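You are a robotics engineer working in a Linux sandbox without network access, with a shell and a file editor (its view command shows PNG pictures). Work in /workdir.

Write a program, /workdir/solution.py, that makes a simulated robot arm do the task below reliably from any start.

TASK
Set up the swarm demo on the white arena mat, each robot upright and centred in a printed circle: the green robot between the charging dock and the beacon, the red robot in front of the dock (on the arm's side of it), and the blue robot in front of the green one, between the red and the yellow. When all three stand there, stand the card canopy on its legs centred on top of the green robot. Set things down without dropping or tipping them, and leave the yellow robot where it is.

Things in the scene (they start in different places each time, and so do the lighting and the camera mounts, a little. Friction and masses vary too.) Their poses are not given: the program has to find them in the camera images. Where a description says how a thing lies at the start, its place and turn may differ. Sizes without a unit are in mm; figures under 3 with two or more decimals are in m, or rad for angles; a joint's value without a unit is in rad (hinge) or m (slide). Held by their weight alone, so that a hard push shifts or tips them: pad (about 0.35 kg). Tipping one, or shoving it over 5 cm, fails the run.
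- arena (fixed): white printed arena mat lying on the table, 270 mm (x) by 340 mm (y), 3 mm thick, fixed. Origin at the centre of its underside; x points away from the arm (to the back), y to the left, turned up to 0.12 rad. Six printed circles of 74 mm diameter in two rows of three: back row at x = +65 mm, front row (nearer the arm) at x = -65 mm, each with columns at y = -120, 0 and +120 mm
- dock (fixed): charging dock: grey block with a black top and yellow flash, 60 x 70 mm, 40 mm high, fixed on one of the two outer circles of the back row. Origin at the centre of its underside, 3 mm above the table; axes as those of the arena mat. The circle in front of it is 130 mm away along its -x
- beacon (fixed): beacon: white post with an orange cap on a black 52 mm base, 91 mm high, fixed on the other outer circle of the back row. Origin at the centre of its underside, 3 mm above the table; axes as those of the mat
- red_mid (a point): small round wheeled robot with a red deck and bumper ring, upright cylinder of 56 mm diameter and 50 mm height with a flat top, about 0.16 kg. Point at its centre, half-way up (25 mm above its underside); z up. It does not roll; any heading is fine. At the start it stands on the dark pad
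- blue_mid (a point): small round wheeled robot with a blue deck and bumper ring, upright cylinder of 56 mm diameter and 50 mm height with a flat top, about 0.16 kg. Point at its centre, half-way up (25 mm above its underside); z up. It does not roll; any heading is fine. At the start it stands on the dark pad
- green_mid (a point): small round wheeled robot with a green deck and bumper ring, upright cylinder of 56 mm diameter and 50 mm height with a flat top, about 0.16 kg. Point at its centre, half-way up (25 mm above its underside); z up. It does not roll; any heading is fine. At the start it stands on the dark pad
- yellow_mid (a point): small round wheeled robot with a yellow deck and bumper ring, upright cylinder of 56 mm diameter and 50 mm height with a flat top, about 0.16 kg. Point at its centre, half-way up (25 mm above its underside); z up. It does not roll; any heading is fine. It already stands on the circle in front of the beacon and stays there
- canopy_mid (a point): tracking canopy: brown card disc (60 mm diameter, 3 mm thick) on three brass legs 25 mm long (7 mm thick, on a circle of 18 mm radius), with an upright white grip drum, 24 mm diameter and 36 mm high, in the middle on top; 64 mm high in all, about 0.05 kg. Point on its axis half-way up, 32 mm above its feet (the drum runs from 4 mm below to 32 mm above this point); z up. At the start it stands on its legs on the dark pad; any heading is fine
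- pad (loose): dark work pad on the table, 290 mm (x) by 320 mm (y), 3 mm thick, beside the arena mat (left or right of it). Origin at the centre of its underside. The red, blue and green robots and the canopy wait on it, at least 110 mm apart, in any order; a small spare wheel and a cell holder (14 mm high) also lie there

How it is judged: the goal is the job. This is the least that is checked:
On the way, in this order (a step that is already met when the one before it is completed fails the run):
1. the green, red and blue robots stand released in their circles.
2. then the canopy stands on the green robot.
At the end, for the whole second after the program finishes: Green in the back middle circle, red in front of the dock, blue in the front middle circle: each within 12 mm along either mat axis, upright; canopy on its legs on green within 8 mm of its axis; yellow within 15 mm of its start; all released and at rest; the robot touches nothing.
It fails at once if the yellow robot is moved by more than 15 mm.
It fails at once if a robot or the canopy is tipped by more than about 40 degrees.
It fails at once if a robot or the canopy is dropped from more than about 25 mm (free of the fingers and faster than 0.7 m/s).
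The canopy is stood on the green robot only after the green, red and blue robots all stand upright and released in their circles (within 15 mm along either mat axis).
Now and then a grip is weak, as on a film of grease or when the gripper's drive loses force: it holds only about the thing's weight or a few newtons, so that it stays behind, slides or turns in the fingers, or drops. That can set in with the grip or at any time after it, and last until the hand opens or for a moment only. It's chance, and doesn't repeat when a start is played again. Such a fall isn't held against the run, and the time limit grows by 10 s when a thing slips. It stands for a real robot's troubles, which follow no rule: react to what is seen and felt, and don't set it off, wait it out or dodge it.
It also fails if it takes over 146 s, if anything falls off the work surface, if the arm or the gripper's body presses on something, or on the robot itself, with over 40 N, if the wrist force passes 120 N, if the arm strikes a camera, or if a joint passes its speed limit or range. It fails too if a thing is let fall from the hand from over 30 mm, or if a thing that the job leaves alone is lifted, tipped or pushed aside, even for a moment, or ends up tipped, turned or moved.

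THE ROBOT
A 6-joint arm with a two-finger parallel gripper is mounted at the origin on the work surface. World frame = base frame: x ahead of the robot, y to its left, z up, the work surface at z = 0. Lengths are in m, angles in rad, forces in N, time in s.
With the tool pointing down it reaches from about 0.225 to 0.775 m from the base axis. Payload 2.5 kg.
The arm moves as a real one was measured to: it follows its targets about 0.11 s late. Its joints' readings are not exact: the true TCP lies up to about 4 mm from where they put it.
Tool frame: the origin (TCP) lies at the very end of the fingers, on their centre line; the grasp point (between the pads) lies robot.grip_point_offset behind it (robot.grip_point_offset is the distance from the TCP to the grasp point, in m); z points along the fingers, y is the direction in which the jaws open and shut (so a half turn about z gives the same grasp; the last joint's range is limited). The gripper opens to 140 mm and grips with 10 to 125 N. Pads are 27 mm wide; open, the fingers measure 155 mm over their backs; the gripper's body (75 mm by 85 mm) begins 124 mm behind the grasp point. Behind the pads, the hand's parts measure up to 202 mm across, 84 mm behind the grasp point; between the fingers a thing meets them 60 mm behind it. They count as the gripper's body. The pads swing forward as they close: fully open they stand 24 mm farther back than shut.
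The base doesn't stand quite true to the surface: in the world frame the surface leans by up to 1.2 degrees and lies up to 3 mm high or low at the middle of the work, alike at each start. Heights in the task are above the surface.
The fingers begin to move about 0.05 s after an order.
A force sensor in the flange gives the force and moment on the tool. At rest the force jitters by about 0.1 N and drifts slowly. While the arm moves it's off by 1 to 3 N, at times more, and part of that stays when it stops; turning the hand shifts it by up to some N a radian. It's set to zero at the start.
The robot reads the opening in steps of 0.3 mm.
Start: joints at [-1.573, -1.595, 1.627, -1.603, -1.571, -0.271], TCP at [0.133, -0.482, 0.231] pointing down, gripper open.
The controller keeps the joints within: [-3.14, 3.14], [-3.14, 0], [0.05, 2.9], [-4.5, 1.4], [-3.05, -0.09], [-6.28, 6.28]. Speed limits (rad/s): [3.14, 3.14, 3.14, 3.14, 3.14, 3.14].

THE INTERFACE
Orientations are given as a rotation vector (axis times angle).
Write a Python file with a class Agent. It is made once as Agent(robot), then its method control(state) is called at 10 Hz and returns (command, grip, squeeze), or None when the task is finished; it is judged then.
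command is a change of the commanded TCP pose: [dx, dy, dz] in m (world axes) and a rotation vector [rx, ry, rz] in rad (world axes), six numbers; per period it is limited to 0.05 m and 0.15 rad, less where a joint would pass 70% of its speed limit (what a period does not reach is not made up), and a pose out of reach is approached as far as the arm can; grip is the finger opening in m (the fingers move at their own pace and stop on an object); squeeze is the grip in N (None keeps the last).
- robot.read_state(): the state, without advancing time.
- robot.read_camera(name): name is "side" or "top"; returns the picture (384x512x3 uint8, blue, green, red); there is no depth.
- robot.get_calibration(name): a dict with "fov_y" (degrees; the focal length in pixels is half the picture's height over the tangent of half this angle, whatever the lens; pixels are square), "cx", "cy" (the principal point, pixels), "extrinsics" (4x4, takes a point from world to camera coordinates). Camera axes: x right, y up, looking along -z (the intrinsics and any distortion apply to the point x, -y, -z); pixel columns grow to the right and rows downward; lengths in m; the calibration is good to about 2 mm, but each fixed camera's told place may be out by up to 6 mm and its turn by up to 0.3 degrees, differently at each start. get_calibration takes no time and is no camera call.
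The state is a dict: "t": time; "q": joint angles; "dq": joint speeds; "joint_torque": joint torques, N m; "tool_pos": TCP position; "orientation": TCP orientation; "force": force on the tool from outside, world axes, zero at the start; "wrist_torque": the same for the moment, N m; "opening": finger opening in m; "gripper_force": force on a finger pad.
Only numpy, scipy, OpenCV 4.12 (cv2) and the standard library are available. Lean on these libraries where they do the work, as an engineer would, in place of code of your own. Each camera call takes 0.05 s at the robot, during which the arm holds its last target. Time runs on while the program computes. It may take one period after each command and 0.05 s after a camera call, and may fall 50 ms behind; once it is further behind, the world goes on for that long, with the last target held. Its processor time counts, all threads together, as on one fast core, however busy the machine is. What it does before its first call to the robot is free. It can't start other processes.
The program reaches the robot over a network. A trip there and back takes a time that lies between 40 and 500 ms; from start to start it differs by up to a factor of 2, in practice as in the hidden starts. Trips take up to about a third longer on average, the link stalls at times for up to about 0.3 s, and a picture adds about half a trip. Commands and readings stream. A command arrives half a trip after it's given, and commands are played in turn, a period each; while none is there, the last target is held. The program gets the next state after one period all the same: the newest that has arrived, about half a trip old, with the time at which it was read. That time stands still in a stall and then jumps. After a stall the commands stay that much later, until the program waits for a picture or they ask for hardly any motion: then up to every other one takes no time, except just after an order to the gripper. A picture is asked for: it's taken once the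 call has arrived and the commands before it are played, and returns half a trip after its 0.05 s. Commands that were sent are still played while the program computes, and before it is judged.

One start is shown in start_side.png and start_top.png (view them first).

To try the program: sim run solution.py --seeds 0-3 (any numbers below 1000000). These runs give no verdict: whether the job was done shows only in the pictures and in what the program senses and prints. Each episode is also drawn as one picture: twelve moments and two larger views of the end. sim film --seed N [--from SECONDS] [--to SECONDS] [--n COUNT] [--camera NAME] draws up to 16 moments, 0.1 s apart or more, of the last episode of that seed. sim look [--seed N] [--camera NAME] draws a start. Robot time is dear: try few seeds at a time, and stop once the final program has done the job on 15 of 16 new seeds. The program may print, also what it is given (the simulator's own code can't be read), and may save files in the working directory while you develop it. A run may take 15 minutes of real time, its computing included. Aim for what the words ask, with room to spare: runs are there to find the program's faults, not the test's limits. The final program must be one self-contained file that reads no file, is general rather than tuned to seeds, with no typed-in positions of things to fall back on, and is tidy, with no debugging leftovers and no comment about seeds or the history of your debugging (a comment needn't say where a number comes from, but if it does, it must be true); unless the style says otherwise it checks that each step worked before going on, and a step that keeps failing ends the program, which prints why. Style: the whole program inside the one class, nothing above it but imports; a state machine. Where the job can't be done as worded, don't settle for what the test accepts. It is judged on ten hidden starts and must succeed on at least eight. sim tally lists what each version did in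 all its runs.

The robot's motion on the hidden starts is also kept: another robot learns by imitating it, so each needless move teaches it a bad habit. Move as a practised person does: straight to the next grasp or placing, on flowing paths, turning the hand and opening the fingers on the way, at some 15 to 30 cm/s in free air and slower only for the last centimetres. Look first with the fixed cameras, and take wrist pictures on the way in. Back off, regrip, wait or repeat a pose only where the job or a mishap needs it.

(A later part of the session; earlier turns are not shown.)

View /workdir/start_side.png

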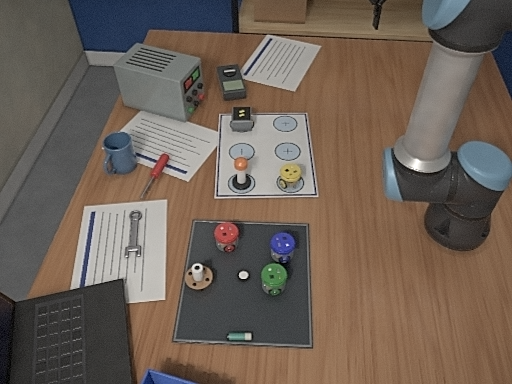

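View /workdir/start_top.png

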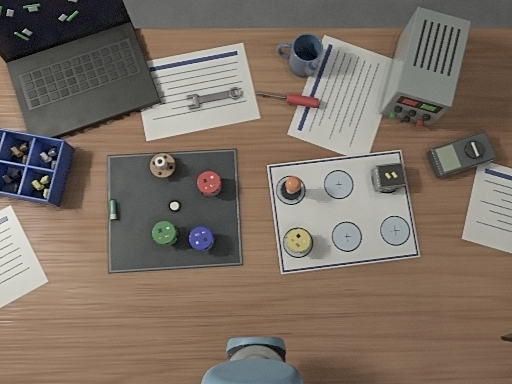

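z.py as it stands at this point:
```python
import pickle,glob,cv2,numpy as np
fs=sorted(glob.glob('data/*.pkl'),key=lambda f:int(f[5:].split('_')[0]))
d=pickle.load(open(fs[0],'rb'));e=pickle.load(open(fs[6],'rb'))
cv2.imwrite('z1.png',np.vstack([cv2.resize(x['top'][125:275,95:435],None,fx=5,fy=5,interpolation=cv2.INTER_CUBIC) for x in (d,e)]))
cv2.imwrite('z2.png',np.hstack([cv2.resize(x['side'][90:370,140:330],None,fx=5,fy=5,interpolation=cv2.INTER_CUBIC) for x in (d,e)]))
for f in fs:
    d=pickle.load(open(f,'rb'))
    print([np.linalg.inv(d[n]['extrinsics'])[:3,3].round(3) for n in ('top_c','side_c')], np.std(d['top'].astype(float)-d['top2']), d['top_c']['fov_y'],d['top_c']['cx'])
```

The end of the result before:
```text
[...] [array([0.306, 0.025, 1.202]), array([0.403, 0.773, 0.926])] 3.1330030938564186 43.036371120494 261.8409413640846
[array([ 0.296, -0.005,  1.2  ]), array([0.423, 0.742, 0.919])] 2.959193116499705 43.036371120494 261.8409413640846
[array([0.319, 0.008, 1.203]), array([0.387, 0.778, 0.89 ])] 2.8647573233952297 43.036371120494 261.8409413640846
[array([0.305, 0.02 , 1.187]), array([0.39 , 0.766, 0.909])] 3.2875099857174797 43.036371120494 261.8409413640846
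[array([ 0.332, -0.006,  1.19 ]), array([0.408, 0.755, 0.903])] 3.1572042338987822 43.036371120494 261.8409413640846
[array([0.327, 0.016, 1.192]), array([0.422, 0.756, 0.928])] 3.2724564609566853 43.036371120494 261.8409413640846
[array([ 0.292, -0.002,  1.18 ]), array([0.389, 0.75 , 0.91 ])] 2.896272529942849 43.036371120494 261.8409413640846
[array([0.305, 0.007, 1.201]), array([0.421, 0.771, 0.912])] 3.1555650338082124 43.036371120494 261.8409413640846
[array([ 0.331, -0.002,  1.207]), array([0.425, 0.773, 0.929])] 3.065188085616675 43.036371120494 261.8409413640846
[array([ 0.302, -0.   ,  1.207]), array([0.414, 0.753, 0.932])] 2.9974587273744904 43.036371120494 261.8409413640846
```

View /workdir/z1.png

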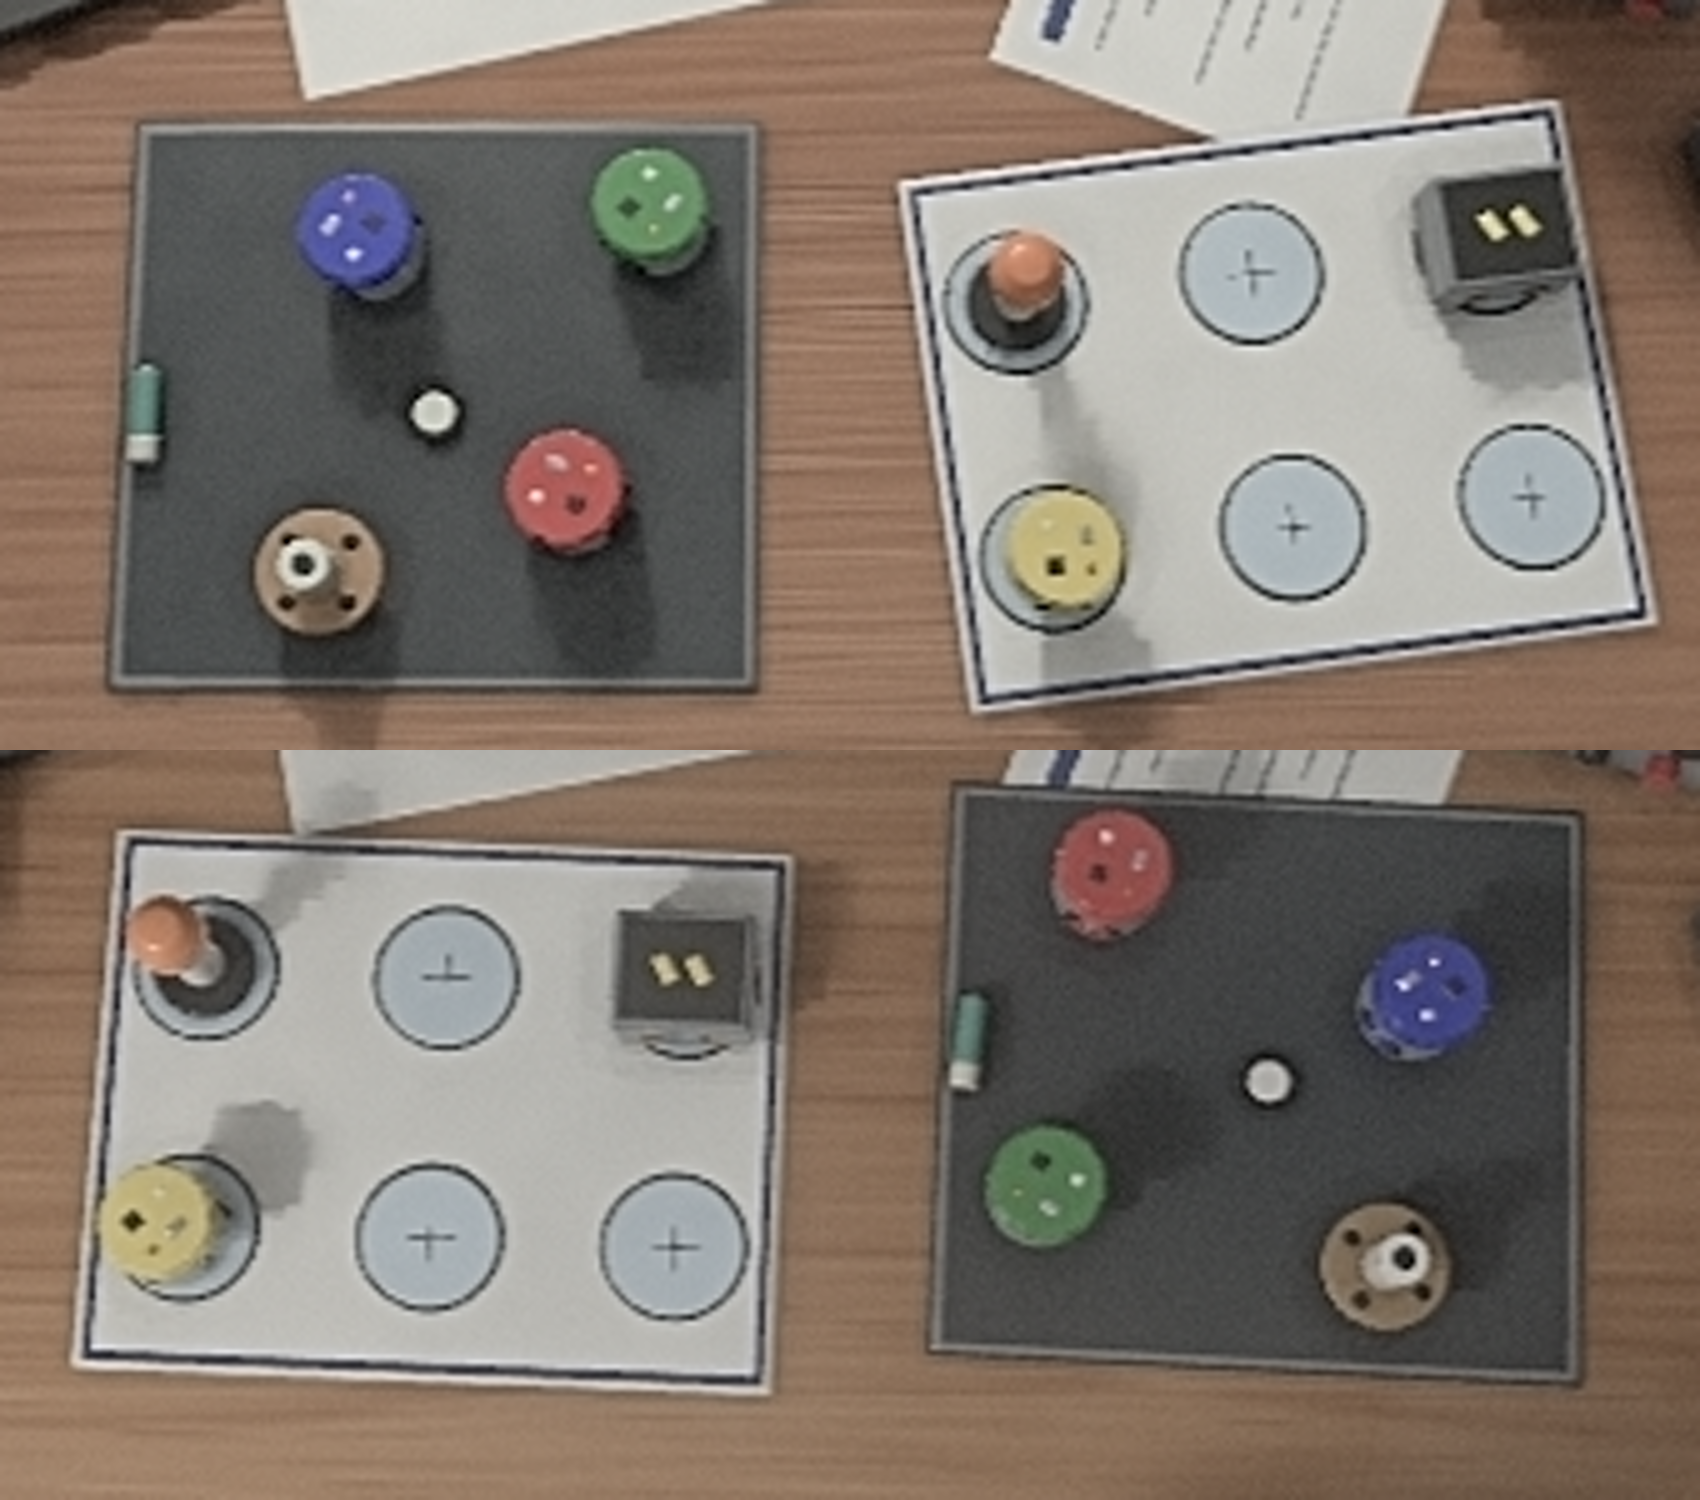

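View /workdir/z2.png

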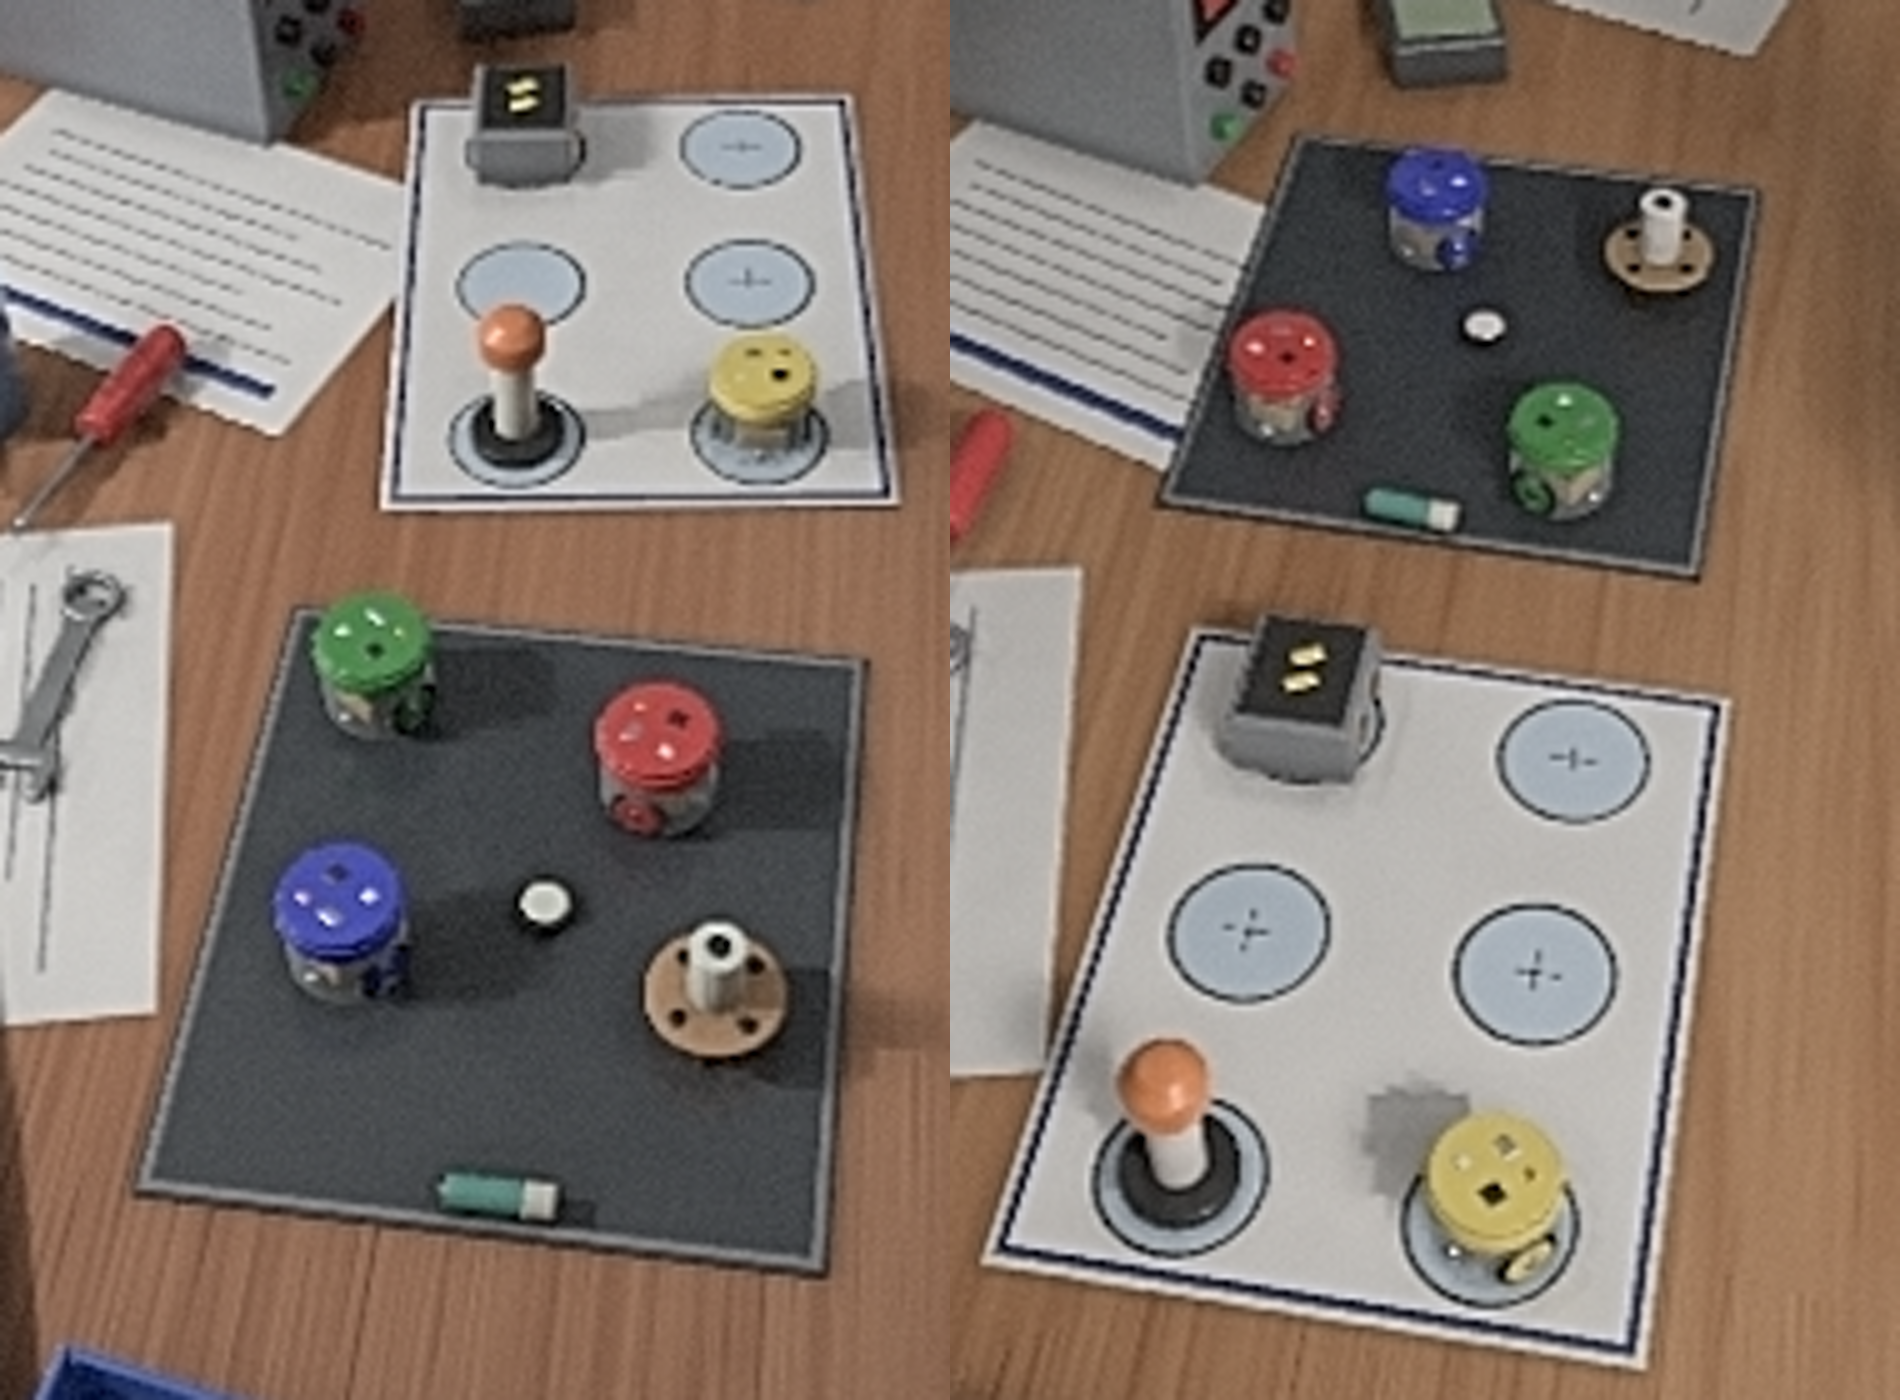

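```bash
cd /workdir; cat > z.py <<'E'
import pickle,glob,cv2,numpy as np
fs=sorted(glob.glob('data/*.pkl'),key=lambda f:int(f[5:].split('_')[0]))
rows=[]
for i in (0,6,9):
  for n,sl in (('top',np.s_[100:300,60:460]),('side',np.s_[120:320,50:450])):
    im=pickle.load(open(fs[i],'rb'))[n][sl].astype(np.float32)
    b,g,r=cv2.split(im); s=b+g+r+20
    ms=[(r-np.maximum(g,b))/s,(g-np.maximum(r,b))/s,(b-np.maximum(r,g))/s,(np.minimum(r,g)-b)/s]
    rows.append(np.hstack([np.clip(m*500+80,0,255) for m in ms]))
cv2.imwrite('z1.png',np.vstack(rows))
d=pickle.load(open(fs[0],'rb'))['top'];e=pickle.load(open(fs[6],'rb'))['top']
for nm,im,pts in (('0',d,dict(red=(208,217),green=(222,162),blue=(164,173),yel=(306,233),card=(168,239),wood=(260,280),pad=(140,200),mat=(340,205),circ=(340,174),cap=(300,178))),('6',e,dict(red=(317,148),green=(304,216),blue=(380,174),yel=(126,214),card=(370,238),wood=(260,280),pad=(340,220),mat=(180,195),circ=(180,165),cap=(128,162)))):
    print(nm,{k:np.median(im[y-1:y+2,x-1:x+2].reshape(-1,3),0).astype(int).tolist() for k,(x,y) in pts.items()})
E
python3 z.py
```

View /workdir/z1.png

```text
0 {'red': [116, 120, 183], 'green': [103, 145, 105], 'blue': [159, 86, 80], 'yel': [125, 182, 194], 'card': [114, 137, 162], 'wood': [94, 115, 146], 'pad': [85, 85, 82], 'mat': [190, 196, 196], 'circ': [190, 186, 177], 'cap': [104, 133, 192]}
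6 {'red': [76, 79, 141], 'green': [132, 155, 135], 'blue': [124, 65, 61], 'yel': [132, 180, 191], 'card': [93, 112, 127], 'wood': [92, 115, 144], 'pad': [67, 67, 66], 'mat': [178, 183, 184], 'circ': [175, 171, 162], 'cap': [100, 129, 183]}
[ WARN:0@0.134] global loadsave.cpp:1063 imwrite_ Unsupported depth image for selected encoder is fallbacked to CV_8U.
```

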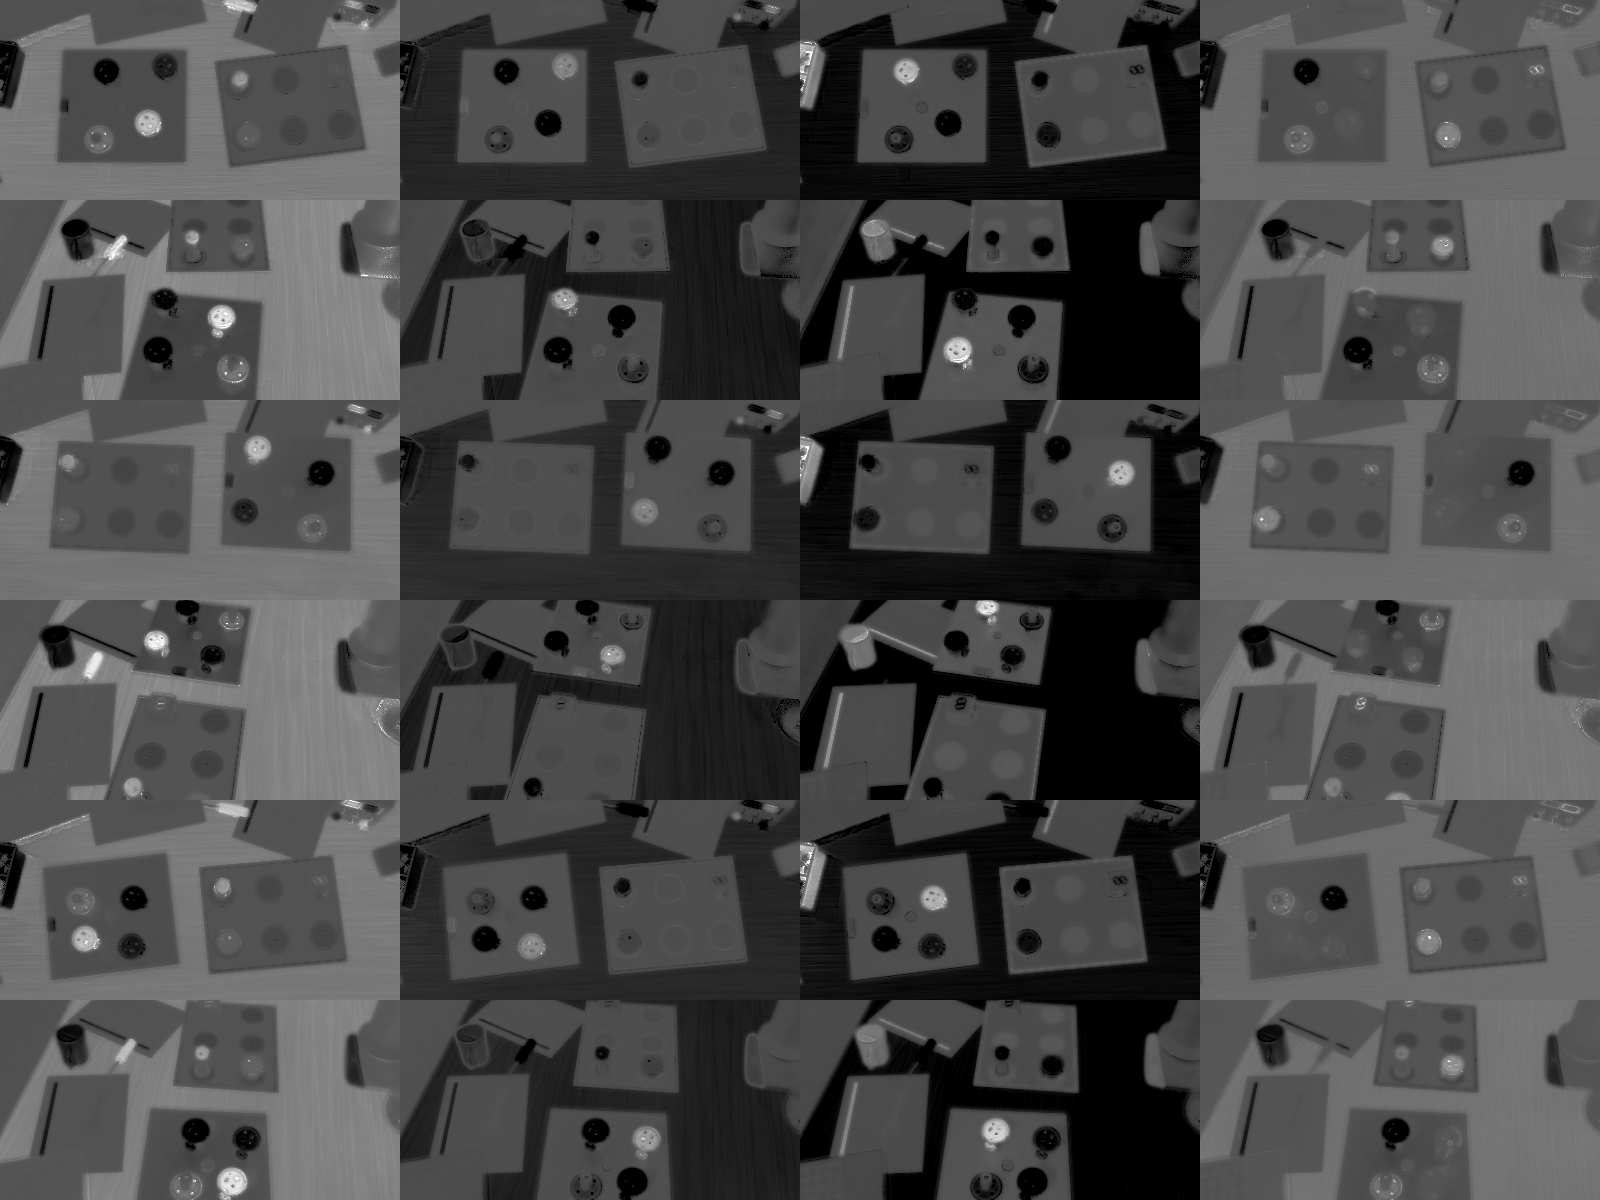

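```bash
cd /workdir; cat > vis.py <<'E'
import cv2
import numpy as np
from scipy.ndimage import gaussian_filter1d, map_coordinates
from scipy.optimize import least_squares
from scipy.spatial.transform import Rotation

class Agent:
    CAMERAS = ("top", "side")
    FLOOR = 0.003
    # radius, height over the floor, depth of the coloured band
    DECK = (0.028, 0.050, 0.010)
    RIMS = {"green": DECK, "red": DECK, "blue": DECK, "yellow": DECK,
            "canopy": (0.030, 0.028, 0.002), "circle": (0.037, 0.0, 0.0)}
    CELL = 0.002
    GRID = np.array([[CELL, 0, 0.2], [0, CELL, -0.5], [0, 0, 1]])
    GRID_SIZE = (300, 500)

    def __init__(self, robot):
        self.robot = robot
        self.told = {n: robot.get_calibration(n) for n in self.CAMERAS}
        self.set_geometry(np.zeros(15))

    def set_geometry(self, x):
        self.table = np.eye(4)
        self.table[:3, :3] = Rotation.from_rotvec([x[12], x[13], 0]).as_matrix()
        self.table[2, 3] = x[14]
        self.cam, self.eye = {}, {}
        for i, name in enumerate(self.CAMERAS):
            c = self.told[name]
            f = 192 / np.tan(np.radians(c["fov_y"]) / 2)
            K = np.array([[f, 0, -c["cx"]], [0, -f, -c["cy"]], [0, 0, -1]])
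            fix = np.eye(4)
            fix[:3, :3] = cv2.Rodrigues(x[6*i:6*i+3])[0]
            fix[:3, 3] = x[6*i+3:6*i+6]
            E = fix @ c["extrinsics"] @ self.table
            self.cam[name] = K @ E[:3]
            self.eye[name] = -E[:3, :3].T @ E[:3, 3]

    def project(self, name, pts):
        p = pts @ self.cam[name][:, :3].T + self.cam[name][:, 3]
        return p[..., :2] / p[..., 2:]

    @staticmethod
    def tint(img, kind):
        b, g, r = cv2.split(img)
        if kind == "red": m = r - g - 1.5 * np.abs(g - b)
        elif kind == "green": m = g - np.maximum(r, b)
        elif kind == "blue": m = b - np.maximum(r, g) - np.maximum(g - r, 0)
        elif kind == "yellow": m = np.minimum(r, g) - b - 0.7 * np.abs(r - g)
        elif kind == "canopy": m = np.minimum(r - b, 3 * np.minimum(g - b, r - g))
        else: return -(b + g + r) / 3
        return np.maximum(m, 0)

    def plan_view(self, name, img, z):
        P = self.cam[name]
        H = np.column_stack([P[:, 0], P[:, 1], P[:, 2] * z + P[:, 3]]) @ self.GRID
        return cv2.warpPerspective(img, H, self.GRID_SIZE, flags=cv2.INTER_LINEAR | cv2.WARP_INVERSE_MAP, borderMode=cv2.BORDER_REPLICATE)

    def ring_mean(self, view, inner, outer):
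        n = int(outer / self.CELL) + 1
        d = np.hypot(*np.mgrid[-n:n+1, -n:n+1]) * self.CELL
        k = ((d >= inner) & (d <= outer)).astype(np.float32)
        return cv2.filter2D(view, -1, k / k.sum())

    def likeness(self, name, img, kind, base=0.0):
        radius, height, band = self.RIMS[kind]
        z = self.FLOOR + base + height - band / 2
        if kind == "circle":
            view = self.plan_view(name, img[..., 0] - img[..., 2], z)
            bright = self.plan_view(name, img[..., 1], z)
            return np.minimum(self.ring_mean(view, 0, 0.033) - self.ring_mean(view, 0.040, 0.048),
              (self.ring_mean(bright, 0.0, 0.032) - self.ring_mean(bright, 0.034, 0.039)))
        view = self.plan_view(name, self.tint(img, kind), z)
        if kind == "canopy":
            grey = self.plan_view(name, img.min(axis=2), self.FLOOR + base + 0.064)
            dot = self.ring_mean(grey, 0.007, 0.011) - self.ring_mean(grey, 0, 0.004)
            return np.minimum(self.ring_mean(view, 0.016, 0.028), dot / 2)
        view = np.minimum(view, 30)
        return self.ring_mean(view, 0, radius) - self.ring_mean(view, radius + 0.006, radius + 0.016)

    def peaks(self, score, count):
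        score = score.copy(); out = []
        for _ in range(count):
            _, best, _, at = cv2.minMaxLoc(score)
            out.append(((self.GRID @ [*at, 1])[:2], best))
            cv2.circle(score, at, int(0.05 / self.CELL), -1e3, -1)
        return out

    def fit_rim(self, name, img, kind, xy, base=0.0):
        radius, height, band = self.RIMS[kind]
        tint = self.tint(img, kind)
        a = np.linspace(0, 2 * np.pi, 60, endpoint=False)
        rays = np.column_stack([np.cos(a), np.sin(a)])
        step = 0.0005
        for reach in (0.012, 0.006):
            z = self.FLOOR + base + height - band * (rays @ (self.eye[name][:2] - xy) > 0)
            s = np.arange(radius - reach, radius + reach, step)
            pts = np.empty((len(a), len(s), 3))
            pts[..., :2] = xy + rays[:, None] * s[:, None]
            pts[..., 2] = z[:, None]
            px = self.project(name, pts)
            prof = map_coordinates(tint, [px[..., 1], px[..., 0]], order=1, mode="nearest")
            edge = -gaussian_filter1d(prof, 3, axis=1, order=2 if kind == "circle" else 1, mode="nearest")
            strength = edge.max(axis=1)
            ok = strength > 0.35 * np.percentile(strength, 80)
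            rim = xy + rays[ok] * s[edge.argmax(axis=1)][ok, None]
            def res(x):
                return np.append(np.linalg.norm(rim - x[:2], axis=1) - x[2], 2 * (x[2] - radius)) * 1e3
            fit = least_squares(res, [*xy, radius], loss="cauchy", f_scale=1.0, x_scale=1e-3, xtol=1e-4)
            xy = fit.x[:2]
        self.dbg = (fit.x[2], np.column_stack([rim, z[ok]]), fit.fun[:-1], a[ok])
        return xy, np.sum(np.abs(fit.fun[:-1]) < 1.5) / len(a)
E
cat > t1.py <<'E'
import pickle,glob,cv2,numpy as np,time
from vis import *
np.set_printoptions(precision=1,suppress=True,linewidth=200)
fs=sorted(glob.glob('data/*.pkl'),key=lambda f:int(f[5:].split('_')[0]))
class R:
    def __init__(s,d): s.d=d
    def get_calibration(s,n): return s.d[n+'_c']
rows=[]
for f in fs:
    d=pickle.load(open(f,'rb')); A=Agent(R(d)); t=time.time()
    im={n:d[n].astype(np.float32) for n in A.CAMERAS}
    print(f); tiles={n:[] for n in im}
    for kind in A.RIMS:
        sc={n:A.likeness(n,im[n],kind) for n in im}
        k=3 if kind=='circle' else 1
        pk=A.peaks(sc['top'],k+1); ps=A.peaks(sc['side'],k+1)
        for xy,_ in pk[:k]:
            s=''
            for n in im:
                x0=xy if n=='top' else min(ps,key=lambda p:np.linalg.norm(p[0]-xy))[0]
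                p,q=A.fit_rim(n,im[n],kind,x0); s+=f' {n} {p*1e3} q{q:.2f} r{A.dbg[0]*1e3:.1f}'
                if n=='top':p0=p
                c=A.project(n,np.array([*p,A.RIMS[kind][1]])); 
                tile=cv2.resize(cv2.getRectSubPix(d[n],(40,40),tuple(c)),None,fx=5,fy=5,interpolation=cv2.INTER_CUBIC)
                for u in A.project(n,A.dbg[1]): cv2.circle(tile,tuple(np.round((u-c)*5+99.5).astype(int)),1,(255,255,0),-1)
                tiles[n].append(tile)
            print(f'  {kind:7s}',np.array([p[1] for p in pk]),np.array([p[1] for p in ps]),s,(p-p0)*1e3)
    rows+= [np.hstack(tiles[n]) for n in im]
    print(time.time()-t)
cv2.imwrite('z1.png',np.vstack(rows[:8]))
E
python3 t1.py
```

View /workdir/z1.png

```text
data/0_882.pkl
  green   [27.4  5.5] [28.4  5.3]  top [592.9  91.4] q1.00 r26.8 side [596.8  87.9] q0.97 r25.7 [ 3.9 -3.5]
  red     [29.4 16.8] [26.  17.3]  top [454.3 132.5] q1.00 r26.7 side [458.3 127.7] q1.00 r26.6 [ 4.  -4.8]
  blue    [29.4 10.7] [27.2 14.5]  top [582.7 233.6] q0.98 r26.5 side [586.4 229. ] q0.95 r26.3 [ 3.8 -4.6]
  yellow  [25.3  7.1] [23.5  8.4]  top [ 420.2 -103.2] q0.93 r27.5 side [ 424.3 -108.2] q0.85 r26.6 [ 4.1 -5. ]
  canopy  [36.4 22.6] [50.3 35.9]  top [419.  252.6] q1.00 r30.6 side [422.8 246.5] q0.85 r30.6 [ 3.9 -6.1]
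  circle  [28.6 25.6 25.4 21.6] [30.7 30.1 29.6 26.9]  top [589.3 -58.7] q0.18 r34.2 side [588.8 -73.1] q0.32 r35.9 [ -0.5 -14.5]
  circle  [28.6 25.6 25.4 21.6] [30.7 30.1 29.6 26.9]  top [ 694.6 -120.9] q0.22 r36.5 side [ 698.4 -127.6] q0.23 r37.2 [ 3.7 -6.7]
  circle  [28.6 25.6 25.4 21.6] [30.7 30.1 29.6 26.9]  top [377.6 -72.1] q0.32 r33.6 side [386.5 -95.5] q0.30 r36.2 [  9.  -23.4]
1.7561414241790771
data/1_881.pkl
  green   [27.5  5.5] [24.6  9.7]  top [ 586.7 -243.1] q0.95 r27.2 side [ 579.6 -234.9] q0.78 r27.2 [-7.1  8.3]
  red     [29.2 14.9] [23.1 16.3]  top [ 426.8 -109. ] q1.00 r27.2 side [ 420.7 -102. ] q0.98 r27.3 [-6.1  7. ]
  blue    [29.2 13.2] [21.5 16.4]  top [ 444.2 -247.3] q1.00 r27.1 side [ 438.1 -238.6] q0.77 r27.0 [-6.   8.7]
  yellow  [26. 11.] [25.7  5.8]  top [414.5 100.4] q0.92 r27.4 side [408.8 107.4] q0.97 r26.6 [-5.7  6.9]
  canopy  [37.6 29.8] [48.7 40.6]  top [ 548.6 -108.6] q1.00 r30.8 side [657.9 -47.4] q0.32 r30.3 [109.3  61.1]
  circle  [30.9 26.5 25.3 24. ] [29.9 29.9 25.5 24.8]  top [582.8  56.1] q0.17 r36.2 side [590.5  78.3] q0.25 r37.0 [ 7.7 22.3]
  circle  [30.9 26.5 25.3 24. ] [29.9 29.9 25.5 24.8]  top [386.4  96. ] q0.27 r36.8 side [590.5  78.3] q0.25 r37.0 [204.1 -17.7]
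  circle  [30.9 26.5 25.3 24. ] [29.9 29.9 25.5 24.8]  top [620.2 338.6] q0.18 r36.2 side [603.6 342.3] q0.33 r34.9 [-16.6   3.8]
1.208739995956421
data/2_1177.pkl
  green   [27.7  4.8] [25.  10.3]  top [ 479.5 -194.5] q0.98 r27.3 side [ 482.7 -183.5] q0.93 r27.3 [ 3.2 11. ]
  red     [28.5 19. ] [20.7 17.5]  top [ 636.6 -208.2] q1.00 r27.2 side [ 637.6 -197.5] q0.83 r27.4 [ 1.1 10.7]
  blue    [27.3 12.5] [23.4 15. ]  top [ 651.5 -105. ] q0.98 r27.0 side [652.6 -95.5] q0.92 r27.4 [1.1 9.6]
  yellow  [27.4  7.7] [27.4  5.5]  top [481.5 357.3] q0.82 r26.6 side [482.9 367.3] q1.00 r26.6 [ 1.4 10. ]
  canopy  [30.9 28.9] [37.  36.9]  top [ 442.6 -106.6] q0.87 r30.5 side [445.2 -96.1] q0.62 r30.9 [ 2.6 10.6]
  circle  [26.1 23.4 21.9 21.9] [34.9 27.  24.3 24. ]  top [446.8 381.7] q0.33 r36.4 side [444.5 391. ] q0.23 r34.6 [-2.2  9.3]
  circle  [26.1 23.4 21.9 21.9] [34.9 27.  24.3 24. ]  top [625.   89.4] q0.33 r34.6 side [430.1 120.5] q0.25 r35.8 [-195.    31.2]
  circle  [26.1 23.4 21.9 21.9] [34.9 27.  24.3 24. ]  top [651.7 324.5] q0.18 r36.7 side [653.3 369.1] q0.40 r33.9 [ 1.6 44.6]
1.2267320156097412
data/3_1174.pkl
  green   [27.6  4.9] [26.2  8.9]  top [ 616.3 -130.1] q0.98 r26.8 side [ 621.5 -121.3] q0.90 r26.5 [5.2 8.9]
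  red     [29.  17.2] [20.6 17.2]  top [ 605.8 -224.2] q1.00 r26.8 side [ 611.9 -216. ] q0.87 r27.0 [6.2 8.2]
  blue    [29.3 10.6] [24.6 19.4]  top [ 456.4 -276.2] q1.00 r26.7 side [ 463.5 -267.4] q0.87 r27.0 [7.1 8.8]
  yellow  [27.1  8.9] [27.8  5.2]  top [485.8 325.2] q0.90 r27.0 side [489.2 334.5] q1.00 r26.6 [3.5 9.3]
  canopy  [30.5 27.3] [32.8 31.7]  top [ 414.4 -140.9] q0.80 r30.3 side [ 420.1 -134.6] q0.52 r31.2 [5.7 6.3]
  circle  [32.4 27.9 22.7 22.1] [32.2 28.7 23.9 22.3]  top [ 799.9 -174. ] q0.30 r36.8 side [ 799. -161.] q0.27 r36.4 [-0.9 12.9]
  circle  [32.4 27.9 22.7 22.1] [32.2 28.7 23.9 22.3]  top [438.1 352.4] q0.23 r35.8 side [444.  357.6] q0.23 r34.9 [5.9 5.1]
  circle  [32.4 27.9 22.7 22.1] [32.2 28.7 23.9 22.3]  top [623.4  56.7] q0.28 r35.5 side [ 799. -161.] q0.27 r36.4 [ 175.6 -217.7]
1.185187578201294
data/4_1180.pkl
  green   [28.4  5.4] [27.5  6.9]  top [586.6  61.1] q1.00 r27.1 side [586.4  66.9] q1.00 r26.5 [-0.2  5.8]
  red     [29.2 17.3] [25.3 19.2]  top [453.6 135.7] q1.00 r27.0 side [453.2 141.8] q1.00 r27.2 [-0.4  6.1]
  blue    [28.9 10.4] [25.6 16.8]  top [623.3 255.5] q1.00 r26.7 side [622.8 262.4] q1.00 r26.9 [-0.5  6.9]
  yellow  [26.9  8.9] [18.7 11.7]  top [ 477.1 -351.2] q0.87 r27.9 side [ 476.6 -351.8] q0.73 r27.5 [-0.6 -0.6]
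  canopy  [31.6 26.6] [35.4 31.5]  top [446.  254.3] q1.00 r30.7 side [445.5 260.2] q0.87 r30.7 [-0.5  5.8]
  circle  [25.6 20.1 19.5 19.2] [29.6 23.3 21.6 20.5]  top [ 428.  -380.6] q0.17 r33.4 side [ 428.3 -363.7] q0.30 r36.6 [ 0.3 16.9]
  circle  [25.6 20.1 19.5 19.2] [29.6 23.3 21.6 20.5]  top [755.    4.2] q0.20 r37.4 side [749.4   6.9] q0.27 r33.9 [-5.6  2.7]
  circle  [25.6 20.1 19.5 19.2] [29.6 23.3 21.6 20.5]  top [436.5 -98.4] q0.30 r37.3 side [435.9 -95.3] q0.33 r38.7 [-0.6  3.2]
1.0549595355987549
data/5_1176.pkl
  green   [27.8  5.8] [26.7  6.6]  top [561.3 148.1] q0.98 r26.6 side [562.9 153. ] q0.98 r26.7 [1.5 5. ]
  red     [29.5 17.1] [27.3 18.7]  top [564.4 263.1] q0.95 r26.5 side [564.7 268.3] q1.00 r26.8 [0.3 5.2]
  blue    [29.4 10.4] [25.4 16.2]  top [421.1 172.8] q1.00 r26.6 side [421.7 177.3] q0.98 r26.7 [0.6 4.5]
  yellow  [27.8  6.9] [21.   9.2]  top [ 381.5 -283.2] q0.88 r27.9 side [ 386.2 -281.8] q0.93 r26.8 [4.7 1.4]
  canopy  [30.5 22. ] [46.5 38.7]  top [417.7 353.2] q1.00 r30.8 side [417.4 356.1] q0.92 r30.6 [-0.3  2.9]
  circle  [22.3 21.1 18.2 17.5] [28.9 28.2 25.1 24.1]  top [ 698.4 -130.3] q0.33 r35.7 side [ 701.7 -126.8] q0.28 r37.5 [3.2 3.5]
  circle  [22.3 21.1 18.2 17.5] [28.9 28.2 25.1 24.1]  top [562.  -40.5] q0.38 r37.1 side [ 701.7 -126.8] q0.28 r37.5 [139.7 -86.2]
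  circle  [22.3 21.1 18.2 17.5] [28.9 28.2 25.1 24.1]  top [ 548.7 -271. ] q0.20 r37.1 side [ 701.7 -126.8] q0.28 r37.5 [153.  144.2]
1.1448657512664795
data/6_1707.pkl
  green   [25.5  5.1] [25.8  5.9]  top [ 486.9 -114.4] q0.98 r26.9 side [ 488.2 -107.9] q0.92 r27.1 [1.3 6.5]
  red     [27.7 16.6] [21.1 16.5]  top [ 641.6 -147. ] q0.93 r27.1 side [ 643.4 -143.4] q0.85 r27.5 [1.8 3.5]
  blue    [27.9 11.5] [22.5 20.3]  top [ 582.6 -298.6] q0.95 r26.9 side [ 583.  -293.3] q0.75 r26.8 [0.5 5.4]
  yellow  [26.5  8.1] [26.1  5.7]  top [462.3 303.4] q0.93 r27.0 side [467.2 314.9] q0.97 r26.5 [ 4.9 11.5]
  canopy  [31.3 28.3] [36.9 31.5]  top [465.  308.9] q0.87 r27.5 side [728.6 -53.3] q0.32 r35.0 [ 263.5 -362.1]
  circle  [21.4 20.2 19.7 19.5] [33.9 25.6 24.8 23.4]  top [644.9 314. ] q0.15 r36.9 side [639.5 323. ] q0.37 r34.1 [-5.5  9. ]
  circle  [21.4 20.2 19.7 19.5] [33.9 25.6 24.8 23.4]  top [433.9 321.5] q0.28 r34.8 side [430.6 343.7] q0.35 r33.7 [-3.2 22.2]
  circle  [21.4 20.2 19.7 19.5] [33.9 25.6 24.8 23.4]  top [ 720.6 -140.1] q0.30 r36.3 side [431.   58.4] q0.33 r34.4 [-289.6  198.5]
1.1380574703216553
data/7_1713.pkl
  green   [27.7  5. ] [25.7  4.2]  top [ 417.9 -123.9] q0.98 r27.5 side [ 414.7 -127.8] q0.95 r27.3 [-3.1 -3.9]
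  red     [28.1 17.5] [18.7 17.6]  top [ 556.7 -254.6] q0.97 r27.1 side [ 553.3 -258.8] q0.83 r27.2 [-3.4 -4.3]
  blue    [28.9 11.1] [21.8 16.5]  top [ 404.4 -219.7] q0.97 r27.1 side [ 401.7 -224.3] q0.92 r27.2 [-2.7 -4.6]
  yellow  [25.6 11.1] [25.   5.7]  top [414.9 115. ] q0.83 r27.6 side [412.3 114.8] q0.93 r26.9 [-2.6 -0.2]
  canopy  [31.  26.4] [42.3 37.2]  top [560.8 -56.9] q0.98 r30.4 side [557.1 -59.4] q0.82 r31.1 [-3.7 -2.5]
  circle  [26.7 26.5 25.5 25.2] [32.9 31.1 23.  22.5]  top [593.7  99.9] q0.25 r33.6 side [591.2 102. ] q0.37 r34.6 [-2.4  2.2]
  circle  [26.7 26.5 25.5 25.2] [32.9 31.1 23.  22.5]  top [ 702.7 -136.2] q0.28 r37.7 side [ 696.9 -133.6] q0.28 r35.8 [-5.8  2.6]
  circle  [26.7 26.5 25.5 25.2] [32.9 31.1 23.  22.5]  top [368.8  87.6] q0.22 r34.1 side [376.1 101. ] q0.27 r36.9 [ 7.2 13.4]
1.0498082637786865
data/8_1710.pkl
  green   [28.4  5.9] [27.2  7.8]  top [425.2 263.6] q1.00 r26.7 side [428.5 271.9] q1.00 r26.6 [3.4 8.3]
  red     [29.6 17.7] [25.1 18.1]  top [442.2 125.9] q1.00 r27.1 side [445.9 133. ] q1.00 r27.1 [3.7 7.1]
  blue    [28.4 13. ] [25.4 15.3]  top [566.5 117.2] q1.00 r26.8 side [570.1 124.4] q0.97 r27.0 [3.5 7.2]
  yellow  [28.3  8.9] [20.5  8.6]  top [ 429.7 -336.2] q0.90 r27.7 side [ 434.1 -331.9] q0.82 r27.4 [4.4 4.3]
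  canopy  [33.6 30.6] [35.6 35.1]  top [ 432. -343.] q0.95 r28.0 side [667.4 -54.7] q0.33 r27.5 [235.4 288.3]
  circle  [24.8 24.6 22.2 20.3] [25.3 23.8 21.5 21.2]  top [ 374.2 -353.2] q0.25 r35.8 side [ 379.6 -347.4] q0.25 r36.7 [5.4 5.9]
  circle  [24.8 24.6 22.2 20.3] [25.3 23.8 21.5 21.2]  top [573.2 120.4] q0.78 r34.1 side [707.5 241. ] q0.27 r37.3 [134.3 120.6]
  circle  [24.8 24.6 22.2 20.3] [25.3 23.8 21.5 21.2]  top [613.8 -92.5] q0.30 r36.0 side [614.6 -87.9] q0.23 r37.0 [0.8 4.6]
1.1288959980010986
data/9_1716.pkl
  green   [27.2  4.5] [26.9  9.2]  top [411.2 165.5] q1.00 r26.6 side [406.2 176.7] q1.00 r26.7 [-5.  11.2]
  red     [29.  16.6] [25.9 16.2]  top [432.  275.7] q1.00 r26.5 side [425.9 285.9] q1.00 r26.4 [-6.1 10.2]
  blue    [29.1  9.2] [25.2 15.7]  top [526.9 160.8] q1.00 r26.6 side [520.4 173.3] q0.98 r26.6 [-6.5 12.5]
  yellow  [25.4  7.1] [23.   4.8]  top [414.7 -62.6] q0.90 r27.6 side [412.  -48.8] q0.88 r26.4 [-2.7 13.7]
  canopy  [35.  34.5] [43.5 38.3]  top [526.3 292.7] q0.98 r30.6 side [518.5 301.8] q0.85 r30.4 [-7.8  9.1]
  circle  [26.5 25.9 24.5 18.5] [30.8 30.1 24.1 23.5]  top [585.4 -26.3] q0.18 r36.9 side [575.1 -18.8] q0.40 r35.1 [-10.3   7.5]
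  circle  [26.5 25.9 24.5 18.5] [30.8 30.1 24.1 23.5]  top [ 708.2 -131.3] q0.35 r37.7 side [ 699.9 -114.3] q0.33 r37.1 [-8.3 17. ]
  circle  [26.5 25.9 24.5 18.5] [30.8 30.1 24.1 23.5]  top [369.2 -44.6] q0.17 r36.3 side [372.9 -36.4] q0.33 r36.2 [3.7 8.2]
1.0540187358856201
data/10_2239.pkl
  green   [27.1  4.9] [25.7  9.7]  top [ 601.  -311.5] q0.98 r27.3 side [ 600.8 -295.7] q1.00 r25.5 [-0.2 15.8]
  red     [27.9 15.8] [19.4 15.7]  top [ 462.  -325.4] q0.98 r27.1 side [ 462.5 -312.9] q0.88 r26.3 [ 0.5 12.5]
  blue    [29.  11.4] [23.6 15.8]  top [ 431.3 -113. ] q1.00 r27.1 side [ 431.5 -101. ] q0.93 r26.9 [ 0.1 12. ]
  yellow  [26.7 12.5] [26.6  6.7]  top [496.4 324.9] q0.90 r26.2 side [494.4 338.3] q1.00 r26.4 [-2.  13.3]
  canopy  [27.3 22.2] [33.3 28.8]  top [ 595.7 -179.1] q0.97 r30.6 side [685.6 -38.8] q0.37 r31.4 [ 89.8 140.3]
  circle  [23.8 21.1 19.7 19.1] [29.3 24.9 21.5 21.4]  top [461.1 348.3] q0.35 r36.1 side [457.  359.4] q0.22 r36.8 [-4.  11.1]
  circle  [23.8 21.1 19.7 19.1] [29.3 24.9 21.5 21.4]  top [ 771.9 -139.9] q0.33 r37.7 side [ 767.2 -130. ] q0.33 r34.0 [-4.7  9.8]
  circle  [23.8 21.1 19.7 19.1] [29.3 24.9 21.5 21.4]  top [639.9  57.7] q0.33 r36.0 side [ 682.9 -110.2] q0.30 r35.5 [  43.  -167.8]
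1.0635263919830322
data/11_2242.pkl
  green   [27.8  5.4] [25.1  4.7]  top [ 561.5 -186.4] q0.97 r27.4 side [ 573.9 -187.3] q0.85 r27.1 [12.4 -0.9]
  red     [29.2 16.8] [20.3 15.8]  top [ 381.9 -235.3] q0.98 r26.9 side [ 393.7 -235.2] q0.85 r27.1 [11.8  0.1]
  blue    [29.4 12.8] [22.8 14.9]  top [434.4 -84.3] q1.00 r27.0 side [446.6 -83.5] q0.97 r27.4 [12.1  0.8]
  yellow  [26.  10.9] [27.2  7.1]  top [416.6 384. ] q0.92 r27.5 side [429.  389.5] q0.98 r26.5 [12.4  5.6]
  canopy  [37.5 24.7] [42.8 36.8]  top [ 520.2 -282.7] q0.70 r30.6 side [ 532.9 -282.2] q0.52 r29.7 [12.7  0.5]
  circle  [28.8 25.3 23.6 22.7] [27.4 25.6 24.2 23.7]  top [382.3 404.9] q0.37 r36.0 side [400.5 396.1] q0.20 r37.2 [18.2 -8.8]
  circle  [28.8 25.3 23.6 22.7] [27.4 25.6 24.2 23.7]  top [554.1 116.9] q0.25 r36.8 side [602.8 384.3] q0.30 r34.7 [ 48.7 267.4]
  circle  [28.8 25.3 23.6 22.7] [27.4 25.6 24.2 23.7]  top [ 693.9 -132.8] q0.25 r37.6 side [ 706.6 -130.7] q0.30 r37.0 [12.7  2.1]
1.12093186378479
```

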